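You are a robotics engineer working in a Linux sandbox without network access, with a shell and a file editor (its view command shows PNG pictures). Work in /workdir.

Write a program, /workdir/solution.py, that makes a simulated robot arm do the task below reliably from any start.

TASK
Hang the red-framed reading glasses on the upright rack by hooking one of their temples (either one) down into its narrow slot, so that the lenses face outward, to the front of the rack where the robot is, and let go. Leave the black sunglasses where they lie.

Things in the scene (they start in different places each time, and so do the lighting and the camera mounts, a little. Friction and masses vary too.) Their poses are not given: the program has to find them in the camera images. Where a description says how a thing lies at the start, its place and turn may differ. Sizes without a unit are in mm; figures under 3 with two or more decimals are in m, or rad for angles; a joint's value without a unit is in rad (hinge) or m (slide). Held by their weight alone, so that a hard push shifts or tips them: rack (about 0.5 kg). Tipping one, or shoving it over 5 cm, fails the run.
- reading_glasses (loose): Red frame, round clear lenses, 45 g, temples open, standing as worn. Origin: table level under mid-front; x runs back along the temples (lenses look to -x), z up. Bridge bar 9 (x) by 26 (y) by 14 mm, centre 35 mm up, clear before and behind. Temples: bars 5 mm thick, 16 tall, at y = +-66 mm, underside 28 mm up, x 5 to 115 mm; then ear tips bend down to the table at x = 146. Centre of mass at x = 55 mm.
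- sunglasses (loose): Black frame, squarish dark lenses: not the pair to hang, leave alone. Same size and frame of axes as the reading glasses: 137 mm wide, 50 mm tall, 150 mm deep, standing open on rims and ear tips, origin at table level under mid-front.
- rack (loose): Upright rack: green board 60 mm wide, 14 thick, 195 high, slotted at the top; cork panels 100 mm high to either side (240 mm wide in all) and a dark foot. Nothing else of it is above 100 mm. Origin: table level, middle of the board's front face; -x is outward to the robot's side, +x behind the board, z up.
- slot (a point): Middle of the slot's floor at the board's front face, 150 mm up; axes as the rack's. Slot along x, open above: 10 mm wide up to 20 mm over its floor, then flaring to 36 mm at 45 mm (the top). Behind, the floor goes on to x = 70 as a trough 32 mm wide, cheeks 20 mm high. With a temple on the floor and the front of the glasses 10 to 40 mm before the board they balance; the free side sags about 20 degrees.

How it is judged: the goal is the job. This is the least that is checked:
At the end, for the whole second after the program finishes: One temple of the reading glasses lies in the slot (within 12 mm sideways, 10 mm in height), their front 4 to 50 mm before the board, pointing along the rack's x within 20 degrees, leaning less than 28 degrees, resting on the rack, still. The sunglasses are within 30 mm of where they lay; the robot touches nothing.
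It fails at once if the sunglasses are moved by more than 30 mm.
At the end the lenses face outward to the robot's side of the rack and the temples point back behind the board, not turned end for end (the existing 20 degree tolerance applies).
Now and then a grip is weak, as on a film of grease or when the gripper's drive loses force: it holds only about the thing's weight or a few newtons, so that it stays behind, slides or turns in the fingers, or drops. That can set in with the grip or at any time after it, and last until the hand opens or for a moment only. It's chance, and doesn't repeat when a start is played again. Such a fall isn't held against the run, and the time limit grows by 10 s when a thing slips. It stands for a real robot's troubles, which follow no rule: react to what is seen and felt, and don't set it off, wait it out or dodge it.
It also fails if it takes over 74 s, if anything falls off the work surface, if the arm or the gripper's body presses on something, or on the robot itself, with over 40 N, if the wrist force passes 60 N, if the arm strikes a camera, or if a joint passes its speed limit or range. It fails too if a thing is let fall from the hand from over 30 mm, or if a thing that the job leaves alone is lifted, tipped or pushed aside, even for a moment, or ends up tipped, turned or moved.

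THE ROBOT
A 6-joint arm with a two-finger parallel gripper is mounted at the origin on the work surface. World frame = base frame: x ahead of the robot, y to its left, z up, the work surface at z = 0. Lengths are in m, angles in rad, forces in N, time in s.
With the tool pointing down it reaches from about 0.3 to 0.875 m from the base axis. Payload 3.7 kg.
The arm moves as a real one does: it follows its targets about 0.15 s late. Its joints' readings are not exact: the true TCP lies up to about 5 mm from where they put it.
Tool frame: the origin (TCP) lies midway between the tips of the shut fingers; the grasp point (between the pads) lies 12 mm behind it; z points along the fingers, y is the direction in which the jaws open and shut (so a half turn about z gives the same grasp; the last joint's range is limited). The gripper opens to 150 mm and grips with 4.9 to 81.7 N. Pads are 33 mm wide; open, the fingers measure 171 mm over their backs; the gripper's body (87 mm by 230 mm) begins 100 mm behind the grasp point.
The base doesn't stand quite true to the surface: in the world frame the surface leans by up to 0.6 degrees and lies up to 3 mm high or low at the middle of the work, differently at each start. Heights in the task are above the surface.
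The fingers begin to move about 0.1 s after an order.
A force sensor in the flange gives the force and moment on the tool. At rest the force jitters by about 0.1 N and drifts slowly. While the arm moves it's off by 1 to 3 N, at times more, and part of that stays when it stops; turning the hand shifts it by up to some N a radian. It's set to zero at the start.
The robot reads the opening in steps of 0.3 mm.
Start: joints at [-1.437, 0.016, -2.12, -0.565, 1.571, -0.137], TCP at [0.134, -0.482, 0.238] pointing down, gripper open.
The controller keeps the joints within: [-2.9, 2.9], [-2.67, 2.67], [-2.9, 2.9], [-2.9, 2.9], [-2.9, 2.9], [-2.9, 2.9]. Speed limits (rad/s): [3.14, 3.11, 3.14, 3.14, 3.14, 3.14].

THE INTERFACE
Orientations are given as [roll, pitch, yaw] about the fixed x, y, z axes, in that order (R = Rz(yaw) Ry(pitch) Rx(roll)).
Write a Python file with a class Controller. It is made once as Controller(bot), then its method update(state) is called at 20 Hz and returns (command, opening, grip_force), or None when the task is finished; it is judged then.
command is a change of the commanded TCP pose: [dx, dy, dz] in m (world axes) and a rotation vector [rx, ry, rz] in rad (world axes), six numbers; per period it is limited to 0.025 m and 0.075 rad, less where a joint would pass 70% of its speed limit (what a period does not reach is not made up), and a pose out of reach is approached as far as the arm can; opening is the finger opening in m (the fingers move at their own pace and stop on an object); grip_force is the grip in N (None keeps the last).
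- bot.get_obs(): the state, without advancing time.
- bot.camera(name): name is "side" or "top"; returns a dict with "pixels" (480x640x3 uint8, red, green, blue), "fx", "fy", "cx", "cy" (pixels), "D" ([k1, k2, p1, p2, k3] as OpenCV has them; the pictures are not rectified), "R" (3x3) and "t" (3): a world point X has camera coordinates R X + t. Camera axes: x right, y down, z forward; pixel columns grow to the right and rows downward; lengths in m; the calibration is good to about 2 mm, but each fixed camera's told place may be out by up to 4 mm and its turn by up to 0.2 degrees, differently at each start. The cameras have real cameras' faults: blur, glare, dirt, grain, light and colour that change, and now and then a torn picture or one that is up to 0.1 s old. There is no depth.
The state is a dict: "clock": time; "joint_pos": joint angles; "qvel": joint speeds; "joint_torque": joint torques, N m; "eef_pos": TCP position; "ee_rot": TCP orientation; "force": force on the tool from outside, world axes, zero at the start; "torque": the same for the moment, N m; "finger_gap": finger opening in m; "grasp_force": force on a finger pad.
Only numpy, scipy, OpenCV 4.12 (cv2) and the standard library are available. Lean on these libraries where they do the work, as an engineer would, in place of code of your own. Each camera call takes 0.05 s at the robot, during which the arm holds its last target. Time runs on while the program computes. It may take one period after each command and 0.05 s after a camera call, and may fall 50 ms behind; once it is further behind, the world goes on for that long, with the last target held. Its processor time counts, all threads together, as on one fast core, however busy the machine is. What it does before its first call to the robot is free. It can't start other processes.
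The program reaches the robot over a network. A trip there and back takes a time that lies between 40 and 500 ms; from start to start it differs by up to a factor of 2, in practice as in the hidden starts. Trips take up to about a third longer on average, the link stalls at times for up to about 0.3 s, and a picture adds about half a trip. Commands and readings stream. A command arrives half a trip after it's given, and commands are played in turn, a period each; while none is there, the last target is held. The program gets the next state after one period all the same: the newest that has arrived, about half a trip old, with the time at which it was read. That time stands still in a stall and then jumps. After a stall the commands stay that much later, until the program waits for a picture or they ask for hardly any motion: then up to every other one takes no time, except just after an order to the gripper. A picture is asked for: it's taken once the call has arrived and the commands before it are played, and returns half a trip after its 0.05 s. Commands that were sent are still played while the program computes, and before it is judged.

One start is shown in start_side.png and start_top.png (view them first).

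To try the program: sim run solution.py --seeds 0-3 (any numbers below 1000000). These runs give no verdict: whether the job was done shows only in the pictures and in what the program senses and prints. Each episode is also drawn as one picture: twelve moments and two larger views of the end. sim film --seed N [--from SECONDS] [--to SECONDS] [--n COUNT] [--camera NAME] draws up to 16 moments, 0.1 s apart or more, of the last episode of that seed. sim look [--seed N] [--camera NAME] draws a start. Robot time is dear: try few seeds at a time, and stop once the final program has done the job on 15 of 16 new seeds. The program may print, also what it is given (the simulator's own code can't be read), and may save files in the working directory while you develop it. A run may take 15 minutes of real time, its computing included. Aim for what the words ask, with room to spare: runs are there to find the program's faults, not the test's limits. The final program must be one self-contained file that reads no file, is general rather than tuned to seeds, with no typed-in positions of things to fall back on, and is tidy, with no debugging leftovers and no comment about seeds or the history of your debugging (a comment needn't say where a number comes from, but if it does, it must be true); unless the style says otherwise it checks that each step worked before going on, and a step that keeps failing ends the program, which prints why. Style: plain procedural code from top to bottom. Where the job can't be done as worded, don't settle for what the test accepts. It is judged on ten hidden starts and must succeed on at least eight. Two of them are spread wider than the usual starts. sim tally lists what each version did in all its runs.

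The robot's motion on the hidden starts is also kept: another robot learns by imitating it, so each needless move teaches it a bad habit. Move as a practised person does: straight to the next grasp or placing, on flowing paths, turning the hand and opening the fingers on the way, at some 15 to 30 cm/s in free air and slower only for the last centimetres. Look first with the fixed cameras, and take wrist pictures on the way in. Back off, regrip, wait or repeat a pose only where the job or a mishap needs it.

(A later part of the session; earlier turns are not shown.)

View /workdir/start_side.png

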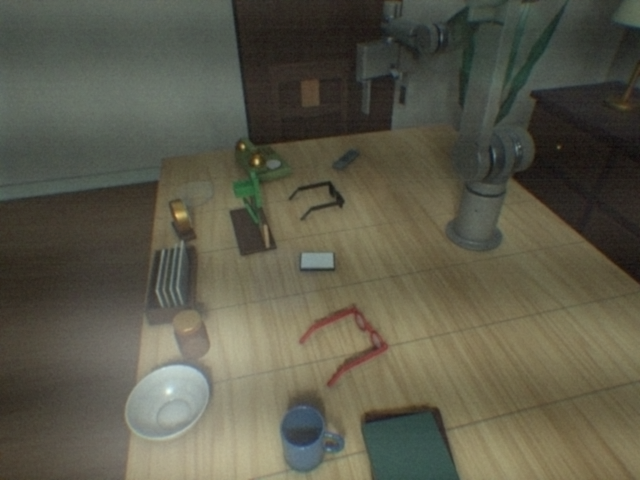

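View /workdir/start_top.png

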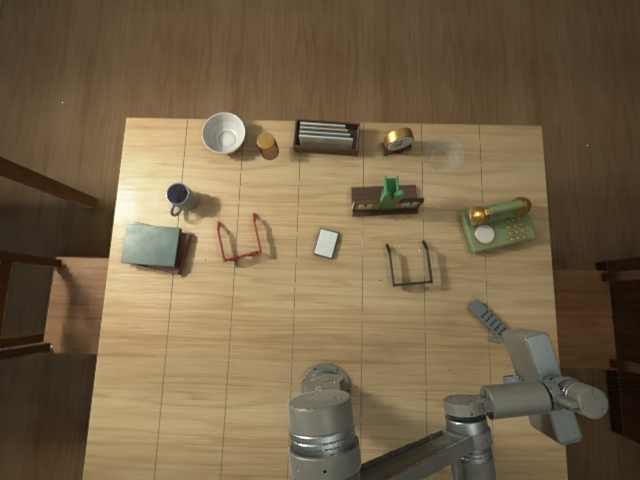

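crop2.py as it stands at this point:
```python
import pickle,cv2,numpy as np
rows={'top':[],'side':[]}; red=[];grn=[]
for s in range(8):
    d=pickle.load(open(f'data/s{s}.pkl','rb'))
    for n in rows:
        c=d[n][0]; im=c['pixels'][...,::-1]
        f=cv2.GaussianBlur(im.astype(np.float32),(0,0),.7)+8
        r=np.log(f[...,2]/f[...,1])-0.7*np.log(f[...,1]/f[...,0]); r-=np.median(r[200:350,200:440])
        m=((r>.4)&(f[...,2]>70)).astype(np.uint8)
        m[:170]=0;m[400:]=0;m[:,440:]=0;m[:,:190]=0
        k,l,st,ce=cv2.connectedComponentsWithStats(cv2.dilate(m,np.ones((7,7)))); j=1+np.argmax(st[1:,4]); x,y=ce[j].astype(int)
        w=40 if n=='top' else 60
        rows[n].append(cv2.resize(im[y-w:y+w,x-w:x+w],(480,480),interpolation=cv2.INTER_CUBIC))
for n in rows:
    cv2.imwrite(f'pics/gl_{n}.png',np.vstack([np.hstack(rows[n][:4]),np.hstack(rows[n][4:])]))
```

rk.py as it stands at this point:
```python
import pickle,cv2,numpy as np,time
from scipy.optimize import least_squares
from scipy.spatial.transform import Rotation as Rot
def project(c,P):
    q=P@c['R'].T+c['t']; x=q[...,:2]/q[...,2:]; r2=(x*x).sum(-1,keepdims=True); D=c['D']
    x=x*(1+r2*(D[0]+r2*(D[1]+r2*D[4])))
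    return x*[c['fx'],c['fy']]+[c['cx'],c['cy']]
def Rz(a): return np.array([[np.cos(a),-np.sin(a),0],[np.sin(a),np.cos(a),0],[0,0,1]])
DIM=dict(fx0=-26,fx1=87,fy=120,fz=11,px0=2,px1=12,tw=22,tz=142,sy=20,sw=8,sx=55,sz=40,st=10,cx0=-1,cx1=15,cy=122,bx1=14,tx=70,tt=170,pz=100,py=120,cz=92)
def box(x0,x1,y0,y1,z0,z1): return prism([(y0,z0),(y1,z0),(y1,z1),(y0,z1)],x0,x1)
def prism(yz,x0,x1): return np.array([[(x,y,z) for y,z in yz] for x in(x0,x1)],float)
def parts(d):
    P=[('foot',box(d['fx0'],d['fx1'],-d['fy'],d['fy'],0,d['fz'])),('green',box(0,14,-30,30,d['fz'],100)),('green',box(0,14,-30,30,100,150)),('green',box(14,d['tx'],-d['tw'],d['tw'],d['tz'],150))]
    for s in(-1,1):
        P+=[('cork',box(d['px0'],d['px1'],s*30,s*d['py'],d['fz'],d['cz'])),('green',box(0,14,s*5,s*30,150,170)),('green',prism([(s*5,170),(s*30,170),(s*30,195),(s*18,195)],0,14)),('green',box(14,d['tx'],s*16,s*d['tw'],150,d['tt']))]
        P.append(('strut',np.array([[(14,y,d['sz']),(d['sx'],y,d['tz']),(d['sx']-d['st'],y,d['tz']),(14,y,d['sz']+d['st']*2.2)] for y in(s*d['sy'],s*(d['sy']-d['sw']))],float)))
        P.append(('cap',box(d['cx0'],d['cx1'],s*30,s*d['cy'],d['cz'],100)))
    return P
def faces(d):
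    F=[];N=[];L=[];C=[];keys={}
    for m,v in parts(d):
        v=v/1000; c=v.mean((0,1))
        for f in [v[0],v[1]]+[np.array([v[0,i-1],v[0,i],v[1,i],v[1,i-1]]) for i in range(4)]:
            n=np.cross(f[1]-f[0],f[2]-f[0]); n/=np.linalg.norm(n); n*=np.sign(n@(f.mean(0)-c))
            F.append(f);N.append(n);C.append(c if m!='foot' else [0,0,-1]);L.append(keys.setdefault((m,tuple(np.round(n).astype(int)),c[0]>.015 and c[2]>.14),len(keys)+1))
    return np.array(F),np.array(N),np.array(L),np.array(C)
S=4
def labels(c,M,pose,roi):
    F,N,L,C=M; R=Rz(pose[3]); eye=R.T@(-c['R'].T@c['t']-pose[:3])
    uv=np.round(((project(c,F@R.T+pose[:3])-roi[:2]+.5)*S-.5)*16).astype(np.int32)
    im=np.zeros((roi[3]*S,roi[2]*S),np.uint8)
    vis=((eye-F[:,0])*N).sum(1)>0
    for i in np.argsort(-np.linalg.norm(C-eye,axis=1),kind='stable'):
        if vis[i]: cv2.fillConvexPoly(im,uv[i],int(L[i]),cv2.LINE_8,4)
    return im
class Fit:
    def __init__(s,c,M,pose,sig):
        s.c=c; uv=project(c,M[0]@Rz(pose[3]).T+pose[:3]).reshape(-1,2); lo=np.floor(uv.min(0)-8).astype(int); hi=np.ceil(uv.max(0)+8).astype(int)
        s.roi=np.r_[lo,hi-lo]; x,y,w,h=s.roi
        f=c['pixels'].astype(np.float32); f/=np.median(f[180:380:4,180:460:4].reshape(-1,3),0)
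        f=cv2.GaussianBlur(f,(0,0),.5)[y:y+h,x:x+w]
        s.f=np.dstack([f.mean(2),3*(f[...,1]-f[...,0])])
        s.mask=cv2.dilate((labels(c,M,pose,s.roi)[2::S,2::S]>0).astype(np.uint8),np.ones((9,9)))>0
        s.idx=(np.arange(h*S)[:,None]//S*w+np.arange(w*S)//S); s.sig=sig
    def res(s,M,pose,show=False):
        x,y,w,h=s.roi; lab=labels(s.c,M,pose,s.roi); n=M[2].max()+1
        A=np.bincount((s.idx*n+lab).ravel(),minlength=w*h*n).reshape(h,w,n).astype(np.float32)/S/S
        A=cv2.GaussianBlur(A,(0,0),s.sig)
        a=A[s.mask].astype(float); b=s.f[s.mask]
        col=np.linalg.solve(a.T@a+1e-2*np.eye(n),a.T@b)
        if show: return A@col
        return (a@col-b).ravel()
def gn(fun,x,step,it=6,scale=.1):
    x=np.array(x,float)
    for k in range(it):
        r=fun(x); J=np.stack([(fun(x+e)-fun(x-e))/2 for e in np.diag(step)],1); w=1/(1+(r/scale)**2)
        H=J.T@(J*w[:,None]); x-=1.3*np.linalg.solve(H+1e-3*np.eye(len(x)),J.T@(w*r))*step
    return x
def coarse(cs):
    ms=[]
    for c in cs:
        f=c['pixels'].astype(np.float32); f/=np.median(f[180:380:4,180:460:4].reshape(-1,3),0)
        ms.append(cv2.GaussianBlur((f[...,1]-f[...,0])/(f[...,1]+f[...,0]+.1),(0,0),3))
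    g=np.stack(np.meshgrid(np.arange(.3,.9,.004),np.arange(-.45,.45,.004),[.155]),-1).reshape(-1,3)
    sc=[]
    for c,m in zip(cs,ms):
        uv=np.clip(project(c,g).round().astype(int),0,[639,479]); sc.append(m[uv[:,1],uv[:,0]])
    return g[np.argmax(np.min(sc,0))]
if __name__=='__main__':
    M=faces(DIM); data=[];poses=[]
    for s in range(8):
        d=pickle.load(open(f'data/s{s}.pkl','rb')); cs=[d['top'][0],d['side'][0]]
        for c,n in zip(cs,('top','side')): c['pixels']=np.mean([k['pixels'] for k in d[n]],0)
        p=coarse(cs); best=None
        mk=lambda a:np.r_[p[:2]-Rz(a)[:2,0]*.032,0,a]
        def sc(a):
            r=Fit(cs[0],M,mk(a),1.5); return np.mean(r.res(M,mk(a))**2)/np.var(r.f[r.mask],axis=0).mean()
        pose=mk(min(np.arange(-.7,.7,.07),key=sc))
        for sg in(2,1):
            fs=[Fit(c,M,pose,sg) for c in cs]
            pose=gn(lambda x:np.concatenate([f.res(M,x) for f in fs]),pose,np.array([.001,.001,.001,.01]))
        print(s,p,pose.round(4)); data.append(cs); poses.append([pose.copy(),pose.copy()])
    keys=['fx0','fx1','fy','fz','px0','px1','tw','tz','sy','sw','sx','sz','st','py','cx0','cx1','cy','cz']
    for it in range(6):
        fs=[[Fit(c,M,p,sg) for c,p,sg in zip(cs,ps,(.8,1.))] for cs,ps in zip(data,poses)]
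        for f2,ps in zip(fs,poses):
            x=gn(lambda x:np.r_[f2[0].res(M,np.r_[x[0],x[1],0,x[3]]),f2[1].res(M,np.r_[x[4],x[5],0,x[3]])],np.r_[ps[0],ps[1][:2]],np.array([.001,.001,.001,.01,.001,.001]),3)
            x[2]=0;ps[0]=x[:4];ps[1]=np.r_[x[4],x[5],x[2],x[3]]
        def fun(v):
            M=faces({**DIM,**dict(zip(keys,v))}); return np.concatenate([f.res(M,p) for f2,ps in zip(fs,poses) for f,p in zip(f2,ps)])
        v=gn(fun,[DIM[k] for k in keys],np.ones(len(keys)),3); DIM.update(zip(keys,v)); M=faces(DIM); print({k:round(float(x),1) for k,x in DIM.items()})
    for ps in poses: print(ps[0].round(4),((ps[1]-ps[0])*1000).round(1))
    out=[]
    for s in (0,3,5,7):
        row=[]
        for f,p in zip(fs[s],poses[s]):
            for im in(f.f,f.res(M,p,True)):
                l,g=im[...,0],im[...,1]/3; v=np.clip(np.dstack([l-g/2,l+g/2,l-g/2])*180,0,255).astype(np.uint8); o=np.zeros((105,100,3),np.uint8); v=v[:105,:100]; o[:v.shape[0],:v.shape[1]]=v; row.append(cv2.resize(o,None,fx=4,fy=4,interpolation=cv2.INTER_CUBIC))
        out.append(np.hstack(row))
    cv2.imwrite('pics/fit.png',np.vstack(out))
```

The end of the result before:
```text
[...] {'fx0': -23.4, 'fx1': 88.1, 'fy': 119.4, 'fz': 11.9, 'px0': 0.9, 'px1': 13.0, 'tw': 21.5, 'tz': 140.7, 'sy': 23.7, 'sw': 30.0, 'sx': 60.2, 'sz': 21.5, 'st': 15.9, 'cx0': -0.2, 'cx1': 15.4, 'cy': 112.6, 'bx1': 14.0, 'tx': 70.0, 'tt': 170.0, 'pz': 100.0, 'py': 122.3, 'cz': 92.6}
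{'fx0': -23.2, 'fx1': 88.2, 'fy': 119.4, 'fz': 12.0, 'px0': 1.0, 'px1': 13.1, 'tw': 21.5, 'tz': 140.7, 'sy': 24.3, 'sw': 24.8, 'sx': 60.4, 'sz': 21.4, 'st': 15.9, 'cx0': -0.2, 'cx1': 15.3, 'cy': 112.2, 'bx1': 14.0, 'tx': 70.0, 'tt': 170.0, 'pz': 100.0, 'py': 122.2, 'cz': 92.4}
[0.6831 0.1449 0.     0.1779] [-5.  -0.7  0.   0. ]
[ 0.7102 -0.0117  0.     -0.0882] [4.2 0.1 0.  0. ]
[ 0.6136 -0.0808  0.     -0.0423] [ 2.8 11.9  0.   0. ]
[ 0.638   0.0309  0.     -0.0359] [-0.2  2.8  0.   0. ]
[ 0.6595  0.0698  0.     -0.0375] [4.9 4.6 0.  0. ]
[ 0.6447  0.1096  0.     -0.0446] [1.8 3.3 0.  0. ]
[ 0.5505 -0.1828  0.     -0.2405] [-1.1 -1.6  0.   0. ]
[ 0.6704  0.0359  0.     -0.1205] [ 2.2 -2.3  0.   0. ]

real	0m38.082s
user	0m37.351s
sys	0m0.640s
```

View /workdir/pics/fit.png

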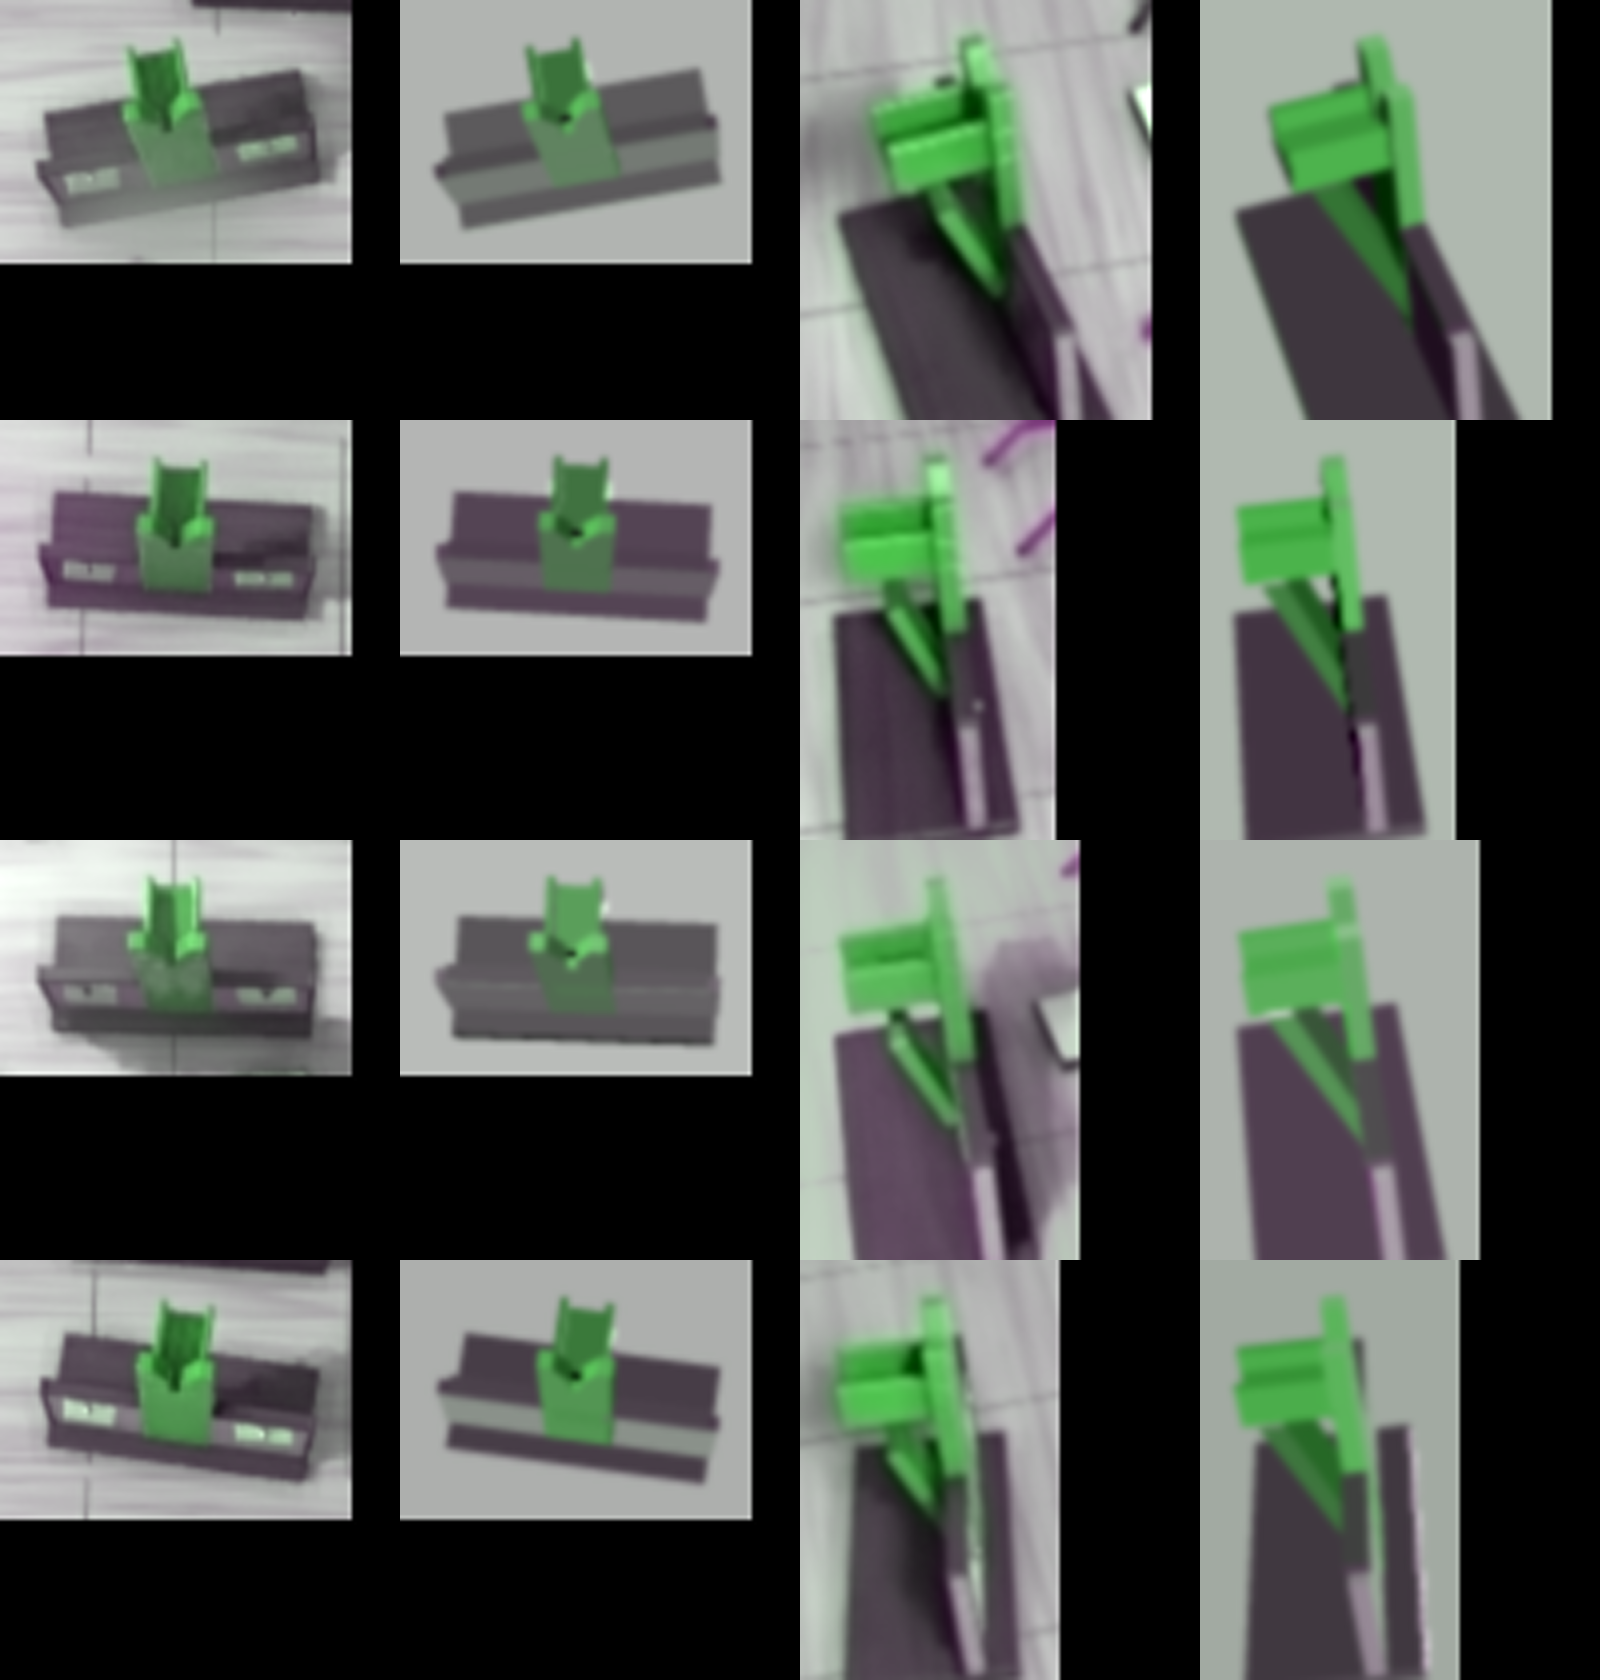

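```bash
cd /workdir; cat > solution.py <<'E'
"""Hang the red reading glasses in the rack's slot by one temple."""
import cv2
import numpy as np
from scipy.ndimage import map_coordinates, uniform_filter1d
from scipy.optimize import minimize
from scipy.spatial.transform import Rotation

MM = 0.001
PERIOD = 0.05

# Glasses, in their own frame.
BRIDGE = np.array([0, 0, 35]) * MM
TEMPLE_Y, TEMPLE_Z, TEMPLE_HALF_HEIGHT = 66 * MM, 36 * MM, 8 * MM
# Rack, in its own frame.
SLOT_FLOOR, BOARD_TOP = 150 * MM, 195 * MM
# Hand.
PAD_DEPTH = 12 * MM
GRIP_FORCE = 25.0
OPENING = 45 * MM


# ---------------------------------------------------------------- geometry
# A pose is [x, y, z, roll, pitch, yaw]; a frame is the same as a 4x4 matrix.

def frame(pose):
    matrix = np.eye(4)
    matrix[:3, :3] = Rotation.from_euler("xyz", pose[3:]).as_matrix()
    matrix[:3, 3] = pose[:3]
    return matrix


def pose_of(matrix):
    return np.r_[matrix[:3, 3], Rotation.from_matrix(matrix[:3, :3]).as_euler("xyz")]


def place(matrix, points):
    return np.asarray(points) @ matrix[:3, :3].T + matrix[:3, 3]


def wrap(angle):
    return (angle + np.pi) % (2 * np.pi) - np.pi


def project(view, points):
    q = points @ view["R"].T + view["t"]
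    xy = q[..., :2] / q[..., 2:]
    r2 = (xy * xy).sum(-1, keepdims=True)
    k1, k2, _, _, k3 = view["D"]
    xy = xy * (1 + r2 * (k1 + r2 * (k2 + r2 * k3)))
    return xy * [view["fx"], view["fy"]] + [view["cx"], view["cy"]]


def eye_of(view):
    return -view["R"].T @ view["t"]


def sample(image, uv):
    return map_coordinates(image, [uv[..., 1], uv[..., 0]], order=1)


def table_grid(step, z):
    """Points over the part of the table that the arm reaches."""
    return np.stack(np.meshgrid(np.arange(0.15, 0.9, step), np.arange(-0.55, 0.55, step), [z],
                                indexing="ij"), -1)[:, :, 0]


# ---------------------------------------------------------------- pictures

def prepare(view):
    """Add the colours relative to the table's, and a map of thin red lines."""
    pixels = view["pixels"]
    uv = np.clip(project(view, table_grid(0.02, 0)).reshape(-1, 2).astype(int), 0, [639, 479])
    table = np.median(pixels[uv[:, 1], uv[:, 0]], axis=0).astype(np.float32)
    view["colour"] = cv2.GaussianBlur(pixels.astype(np.float32) / table, (0, 0), 0.6)
    red, green, _ = cv2.split(view["colour"])
    redness = (red - green) / (red + green + 0.3)
    view["green"] = -redness
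    view["red"] = cv2.morphologyEx(redness, cv2.MORPH_TOPHAT, np.ones((9, 9), np.uint8))
    return view


# ---------------------------------------------------------------- finding the rack

def prism(yz, x0, x1):
    return np.array([[(x, y, z) for y, z in yz] for x in (x0, x1)]) * MM


def box(x0, x1, y0, y1, z0, z1):
    return prism([(y0, z0), (y1, z0), (y1, z1), (y0, z1)], x0, x1)


def rack_faces():
    """Corners, normal, shade number and part centre of each face of the rack.

    The sizes of the foot, the strut and the trough's walls were measured in pictures.
    """
    strut = np.array([[(14, y, 22), (60, y, 141), (44, y, 141), (14, y, 57)] for y in (-22, 22)])
    parts = [("foot", box(-23, 88, -120, 120, 0, 12)), ("strut", strut * MM),
             ("board", box(0, 14, -30, 30, 12, 100)), ("board", box(0, 14, -30, 30, 100, 150)),
             ("floor", box(14, 70, -21.5, 21.5, 141, 150))]
    for s in (-1, 1):
        parts += [("panel", box(1, 13, s * 30, s * 121, 12, 100)),
                  ("cheek", box(14, 70, s * 16, s * 21.5, 150, 170)),
                  ("board", box(0, 14, s * 5, s * 30, 150, 170)),
                  ("board", prism([(s * 5, 170), (s * 30, 170), (s * 30, 195), (s * 18, 195)], 0, 14))]
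    faces, shades = [], {}
    for name, ends in parts:
        centre = ends.mean((0, 1))
        sides = [ends[[0, 0, 1, 1], [i - 1, i, i, i - 1]] for i in range(4)]
        for corners in [*ends, *sides]:
            normal = np.cross(corners[1] - corners[0], corners[2] - corners[0])
            normal *= np.sign(normal @ (corners[0] - centre)) / np.linalg.norm(normal)
            if normal[2] > -0.9:
                shade = shades.setdefault((name, *np.round(normal)), len(shades) + 1)
                faces.append((corners, normal, shade, centre - [0, 0, name == "foot"]))
    return [np.array(column) for column in zip(*faces)]


RACK_CORNERS, RACK_NORMALS, RACK_SHADES, RACK_CENTRES = rack_faces()


def rack_frame(x, y, yaw):
    return frame([x, y, 0, 0, 0, yaw])


def rack_misfit(view, guess, blur, fine):
    """Return a function of (x, y, yaw): the drawn rack minus the picture, near the guess.

    The rack is drawn at `fine` times the resolution; each shade gets the colour that fits best.
    """
    uv = project(view, place(rack_frame(*guess), RACK_CORNERS)).reshape(-1, 2)
    corner = np.maximum(uv.min(0).astype(int) - 6, 0)
    width, height = np.minimum(uv.max(0).astype(int) + 7, [640, 480]) - corner
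    count = RACK_SHADES.max() + 1
    bins = count * (np.arange(height * fine)[:, None] // fine * width + np.arange(width * fine) // fine)

    def draw(pose):
        rack = rack_frame(*pose)
        eye = place(np.linalg.inv(rack), eye_of(view))
        uv = (project(view, place(rack, RACK_CORNERS)) - corner + 0.5) * fine - 0.5
        uv = np.round(uv * 16).astype(np.int32)
        facing = ((eye - RACK_CORNERS[:, 0]) * RACK_NORMALS).sum(1) > 0
        order = np.argsort(-np.linalg.norm(RACK_CENTRES - eye, axis=1), kind="stable")
        canvas = np.zeros(bins.shape, np.uint8)
        for i in order[facing[order]]:
            cv2.fillConvexPoly(canvas, uv[i], int(RACK_SHADES[i]), cv2.LINE_8, 4)
        return canvas

    first = draw(guess)
    shown = np.unique(first)
    near = cv2.dilate(first[::fine, ::fine].copy(), np.ones((9, 9), np.uint8)) > 0
    patch = view["colour"][corner[1]:corner[1] + height, corner[0]:corner[0] + width][near]
    seen = np.c_[patch.mean(1), 3 * (patch[:, 1] - patch[:, 0])]

    def misfit(pose):
        cover = np.bincount((bins + draw(pose)).ravel(), minlength=width * height * count)
        cover = cover.reshape(height, width, count).take(shown, 2).astype(np.float32) / fine ** 2
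        cover = cv2.GaussianBlur(cover, (5, 5), blur)[near].astype(float)
        colours = np.linalg.solve(cover.T @ cover + 0.01 * np.eye(len(shown)), cover.T @ seen)
        return ((cover @ colours - seen) / seen.std(0).mean()).ravel()

    return misfit


def fit_rack(view, pose, blur, fine, rounds):
    """Robust Gauss-Newton fit of (x, y, yaw); also returns the share left unexplained."""
    misfit = rack_misfit(view, pose, blur, fine)
    steps = np.array([1.5 * MM, 1.5 * MM, 0.015])
    slopes = np.stack([misfit(pose + s) - misfit(pose - s) for s in np.diag(steps)], 1) / 2
    for _ in range(rounds):
        error = misfit(pose)
        weighted = slopes / (1 + (error[:, None] / 0.4) ** 2)
        pose = pose - 1.3 * steps * np.linalg.solve(weighted.T @ slopes, weighted.T @ error)
    return pose, np.mean(error ** 2)


def find_rack(top, side):
    """Return the rack's frame and the side camera's offset from the top one there, or None."""
    grid = table_grid(0.005, SLOT_FLOOR + 5 * MM).reshape(-1, 3)
    greenness = np.minimum(*[sample(cv2.blur(v["green"], (9, 9)), project(v, grid)) for v in (top, side)])
    if greenness.max() < 0.08:
        return None
    x, y, _ = grid[greenness.argmax()]
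    facing = np.arctan2(y, x) / 2
    guesses = [np.array([x - 0.027 * np.cos(a), y - 0.027 * np.sin(a), a])
               for a in facing + np.arange(-1.05, 1.1, 0.15)]
    pose = min(guesses, key=lambda g: np.mean(rack_misfit(top, g, 1.5, 1)(g) ** 2))
    for blur, fine in ((2.0, 2), (1.2, 2), (0.8, 4)):
        pose, top_rest = fit_rack(top, pose, blur, fine, 3)
    side_pose = pose
    for blur, fine in ((2.0, 2), (1.0, 3)):
        side_pose, side_rest = fit_rack(side, side_pose, blur, fine, 3)
    offset = np.r_[side_pose[:2] - pose[:2], 0]
    print("DBG rack", pose.round(4), (side_pose - pose).round(4), round(top_rest, 2), round(side_rest, 2), greenness.max())
    if max(top_rest, side_rest) > 0.5 or np.linalg.norm(offset) > 25 * MM:
        return None
    return rack_frame(*pose), offset


# ---------------------------------------------------------------- finding the glasses

def glasses_points():
    """Points along the middle of the frame's bars, and a weight for each."""
    points, weights = [np.linspace((0, -10, 35), (0, 10, 35), 4)], [1.0] * 4
    turn = np.linspace(0, 2 * np.pi, 14, endpoint=False)
    for s in (-1, 1):
        points += [np.linspace((4, s * 66, 36), (113, s * 66, 36), 18),
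                   np.linspace((119, s * 66, 32), (140, s * 66, 10), 5),
                   np.c_[0 * turn, s * 38 + 23 * np.cos(turn), 25 + 23 * np.sin(turn)]]
        weights += [1.0] * 23 + [0.45] * len(turn)
    return np.vstack(points) * MM, np.array(weights) / sum(weights)


GLASSES_POINTS, GLASSES_WEIGHTS = glasses_points()


def redness_along(views, maps, points):
    return [sample(m, project(v, points)) @ GLASSES_WEIGHTS for v, m in zip(views, maps)]


def fit_glasses(views, start, slack, blurs=(2.0, 0.7)):
    """Move the glasses' model from `start` on to the red lines; return frame and redness per view.

    `slack` is how far they may be expected to be off along and about their own axes.
    """
    unit = np.array([MM, MM, MM, 0.015, 0.015, 0.015])
    stiffness = 0.001 * (unit / slack) ** 2
    probes = np.vstack([np.zeros(6), 0.2 * np.eye(6), -0.2 * np.eye(6)])
    arms = GLASSES_POINTS - BRIDGE

    def moved(x):
        turns = Rotation.from_rotvec(x[:, 3:] * unit[3:]).as_matrix()
        return place(start, arms @ turns.transpose(0, 2, 1) + BRIDGE + x[:, None, :3] * MM)

    def cost(x, maps):
        trials = x + probes
        values = 100 * (trials ** 2 @ stiffness - sum(redness_along(views, maps, moved(trials))))
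        return values[0], (values[1:7] - values[7:]) / 0.4

    x = np.zeros(6)
    for blur in blurs:
        maps = [cv2.GaussianBlur(v["red"], (0, 0), blur) for v in views]
        x = minimize(cost, x, (maps,), "L-BFGS-B", jac=True, options={"maxiter": 25, "ftol": 1e-4}).x
    change = np.eye(4)
    change[:3, :3] = Rotation.from_rotvec(x[3:] * unit[3:]).as_matrix()
    change[:3, 3] = BRIDGE + x[:3] * MM - change[:3, :3] @ BRIDGE
    return start @ change, np.array(redness_along(views, maps, moved(x[None])[0]))


def find_glasses(views):
    """Search the table for the standing glasses; return their frame and redness per view."""
    step = 0.005
    grid = table_grid(step, TEMPLE_Z)
    plan = sum(sample(cv2.GaussianBlur(v["red"], (0, 0), 1.2), project(v, grid)) for v in views)
    plan = plan.astype(np.float32)
    best = (-1, None)
    for yaw in np.arange(-np.pi, np.pi, np.pi / 24):
        cells = np.round(place(frame([0, 0, 0, 0, 0, yaw]), GLASSES_POINTS)[:, :2] / step).astype(int)
        kernel = np.zeros((67, 67), np.float32)
        np.add.at(kernel, tuple(cells.T + 33), GLASSES_WEIGHTS)
        kernel -= cv2.blur(kernel, (7, 7))
        match = cv2.filter2D(plan, -1, kernel, borderType=cv2.BORDER_CONSTANT)
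        if match.max() > best[0]:
            best = (match.max(), np.r_[grid.reshape(-1, 3)[match.argmax()][:2], 0, 0, 0, yaw])
    return fit_glasses(views, frame(best[1]), np.array([0.03, 0.03, 0.003, 0.02, 0.02, 0.5]))
E
cat > dv.py <<'E'
import pickle,cv2,numpy as np,time,sys
import solution as S
cv2.setNumThreads(1)
def ov(v,G,w=50,pts=None,size=400):
    uv=S.project(v,S.place(G,S.GLASSES_POINTS)); c=uv.mean(0).astype(int); c=np.clip(c,w,[640-w,480-w]); k=size/2/w
    im=cv2.resize(v['pixels'][c[1]-w:c[1]+w,c[0]-w:c[0]+w,::-1],(size,size),interpolation=cv2.INTER_CUBIC)
    for p in uv: cv2.circle(im,tuple(np.round((p-c+w+.5)*k-.5).astype(int)),1,(255,255,0),-1)
    return im
if __name__=='__main__':
  out=[]
  for s in range(8):
    d=pickle.load(open(f'data/s{s}.pkl','rb'))
    for k in range(3):
        t0=time.process_time(); vs=[S.prepare(d[n][k]) for n in('top','side')]; t1=time.process_time()
        R,off=S.find_rack(*vs); t2=time.process_time()
        vs[1]['t']=vs[1]['t']+vs[1]['R']@off
        G,sc=S.find_glasses(vs); t3=time.process_time()
        print(s,S.pose_of(G).round(4),sc.round(3),np.diff([t0,t1,t2,t3]).round(3))
    out.append(np.vstack([ov(vs[0],G,35,size=480),ov(vs[1],G,size=480)]))
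  cv2.imwrite('pics/fit.png',np.vstack([np.hstack(out[:4]),np.hstack(out[4:])]))
E
OMP_NUM_THREADS=1 OPENBLAS_NUM_THREADS=1 python3 dv.py
```

View /workdir/pics/fit.png

```text
DBG rack [0.6864 0.1467 0.124 ] [-0.0035  0.0006  0.0198] 0.18 0.16 0.27357945
0 [ 0.4499  0.1831  0.0023  0.0092 -0.0042 -0.3785] [0.061 0.163] [0.025 0.146 0.15 ]
DBG rack [0.6865 0.1466 0.1239] [-0.0035  0.0011  0.0205] 0.18 0.17 0.27334812
0 [ 0.4499  0.1829  0.0026  0.0091 -0.0043 -0.3782] [0.061 0.163] [0.021 0.14  0.147]
DBG rack [0.6865 0.1466 0.1236] [-0.0036  0.0009  0.0201] 0.18 0.16 0.27324882
0 [ 0.4499  0.1833  0.0027  0.0082 -0.0016 -0.3814] [0.061 0.163] [0.019 0.143 0.152]
DBG rack [ 0.7189 -0.011  -0.1491] [-0.0025 -0.0016  0.0274] 0.35 0.18 0.2531604
1 [ 0.4915 -0.2347  0.0023  0.0117 -0.0114  0.3768] [0.136 0.114] [0.017 0.133 0.153]
DBG rack [ 0.7188 -0.011  -0.1496] [-0.0024 -0.0023  0.0291] 0.35 0.18 0.25315648
1 [ 0.4914 -0.2347  0.0019  0.0116 -0.0103  0.3753] [0.136 0.114] [0.017 0.131 0.121]
DBG rack [ 0.7188 -0.011  -0.1428] [-0.0025 -0.0012  0.0261] 0.34 0.17 0.25324908
1 [ 0.4914 -0.2347  0.0025  0.0121 -0.0123  0.3768] [0.136 0.113] [0.015 0.083 0.106]
DBG rack [ 0.6135 -0.0805 -0.0389] [ 0.002   0.0085 -0.0082] 0.08 0.09 0.31711596
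2 [ 4.592e-01  1.899e-01  1.900e-03  1.400e-02 -3.000e-04 -3.262e-01] [0.115 0.152] [0.012 0.081 0.107]
DBG rack [ 0.6185 -0.0807 -0.0489] [-0.0021  0.0084  0.0042] 0.14 0.09 0.30593082
2 [ 0.4612  0.1897  0.0009  0.0121 -0.0022 -0.3289] [0.11  0.146] [0.012 0.082 0.106]
DBG rack [ 0.6135 -0.0805 -0.0397] [ 0.002   0.0084 -0.0066] 0.08 0.09 0.31511095
2 [ 4.593e-01  1.900e-01  1.800e-03  1.390e-02  1.000e-04 -3.263e-01] [0.114 0.152] [0.015 0.082 0.105]
DBG rack [ 0.6376  0.0307 -0.0354] [-0.      0.0025 -0.0009] 0.11 0.06 0.2414933
3 [ 0.4341 -0.2222 -0.0007  0.0019  0.0055  0.0665] [0.13  0.152] [0.012 0.09  0.112]
DBG rack [ 0.6376  0.0307 -0.0345] [-0.      0.0026 -0.002 ] 0.11 0.06 0.2408946
3 [ 0.4341 -0.2222 -0.0006  0.0019  0.0049  0.0671] [0.131 0.151] [0.011 0.083 0.106]
DBG rack [ 0.6377  0.0307 -0.0349] [-0.      0.0027 -0.0016] 0.11 0.06 0.23991959
3 [ 0.4341 -0.2222 -0.0006  0.0019  0.0047  0.0669] [0.131 0.151] [0.014 0.084 0.104]
DBG rack [ 0.6594  0.0699 -0.0331] [ 0.0035  0.0039 -0.0103] 0.1 0.09 0.2708184
4 [ 0.4926  0.3187  0.0016 -0.0024  0.0093 -0.3375] [0.143 0.182] [0.012 0.089 0.103]
DBG rack [ 0.6595  0.0699 -0.0336] [ 0.0033  0.0036 -0.01  ] 0.11 0.09 0.2750173
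4 [ 0.4927  0.3189  0.0014 -0.0018  0.0096 -0.3389] [0.143 0.181] [0.011 0.086 0.103]
DBG rack [ 0.6595  0.0699 -0.0333] [ 0.0035  0.004  -0.0099] 0.1 0.09 0.2709452
4 [ 0.4927  0.3188  0.0017 -0.0024  0.0089 -0.3385] [0.143 0.179] [0.014 0.086 0.107]
DBG rack [ 0.6445  0.1099 -0.051 ] [0.0014 0.0031 0.0041] 0.19 0.11 0.23640174
5 [ 0.3798 -0.1969 -0.0022  0.0099  0.0094 -0.1765] [0.128 0.142] [0.012 0.089 0.111]
DBG rack [ 0.6445  0.1099 -0.0507] [0.0015 0.0035 0.004 ] 0.19 0.11 0.23662442
5 [ 0.3799 -0.197  -0.0022  0.0099  0.0079 -0.1753] [0.128 0.142] [0.012 0.094 0.108]
DBG rack [ 0.6445  0.1099 -0.0502] [0.0014 0.0035 0.0036] 0.19 0.11 0.23867755
5 [ 0.3799 -0.197  -0.0022  0.0102  0.0079 -0.1753] [0.127 0.142] [0.015 0.091 0.105]
DBG rack [ 0.5498 -0.1818 -0.2393] [-0.0003 -0.0009 -0.0049] 0.09 0.14 0.33395264
6 [ 0.3765  0.3261 -0.0015 -0.0043  0.0089 -0.1075] [0.134 0.16 ] [0.012 0.088 0.105]
DBG rack [ 0.55   -0.182  -0.2403] [-0.0007 -0.0019 -0.0022] 0.09 0.14 0.3306056
6 [ 0.3765  0.3264 -0.0024 -0.0048  0.0083 -0.1078] [0.133 0.16 ] [0.012 0.084 0.105]
DBG rack [ 0.5499 -0.1817 -0.2384] [-0.0005 -0.0015 -0.0043] 0.09 0.15 0.32780492
6 [ 0.3764  0.3262 -0.002  -0.0044  0.0086 -0.1075] [0.133 0.16 ] [0.015 0.085 0.109]
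DBG rack [ 0.67    0.0358 -0.1193] [ 0.0021 -0.0015 -0.0035] 0.09 0.08 0.3173719
7 [ 0.4107 -0.1255 -0.0023  0.0048  0.0035 -0.2174] [0.135 0.131] [0.012 0.089 0.104]
DBG rack [ 0.67    0.0358 -0.1192] [ 0.002  -0.0016 -0.0028] 0.09 0.08 0.31576005
7 [ 0.4108 -0.1255 -0.0025  0.0048  0.0031 -0.217 ] [0.135 0.13 ] [0.011 0.088 0.108]
DBG rack [ 0.67    0.0358 -0.1189] [ 0.002  -0.0016 -0.0032] 0.09 0.08 0.313572
7 [ 0.4108 -0.1255 -0.0025  0.0049  0.0034 -0.2172] [0.135 0.13 ] [0.015 0.088 0.109]
```

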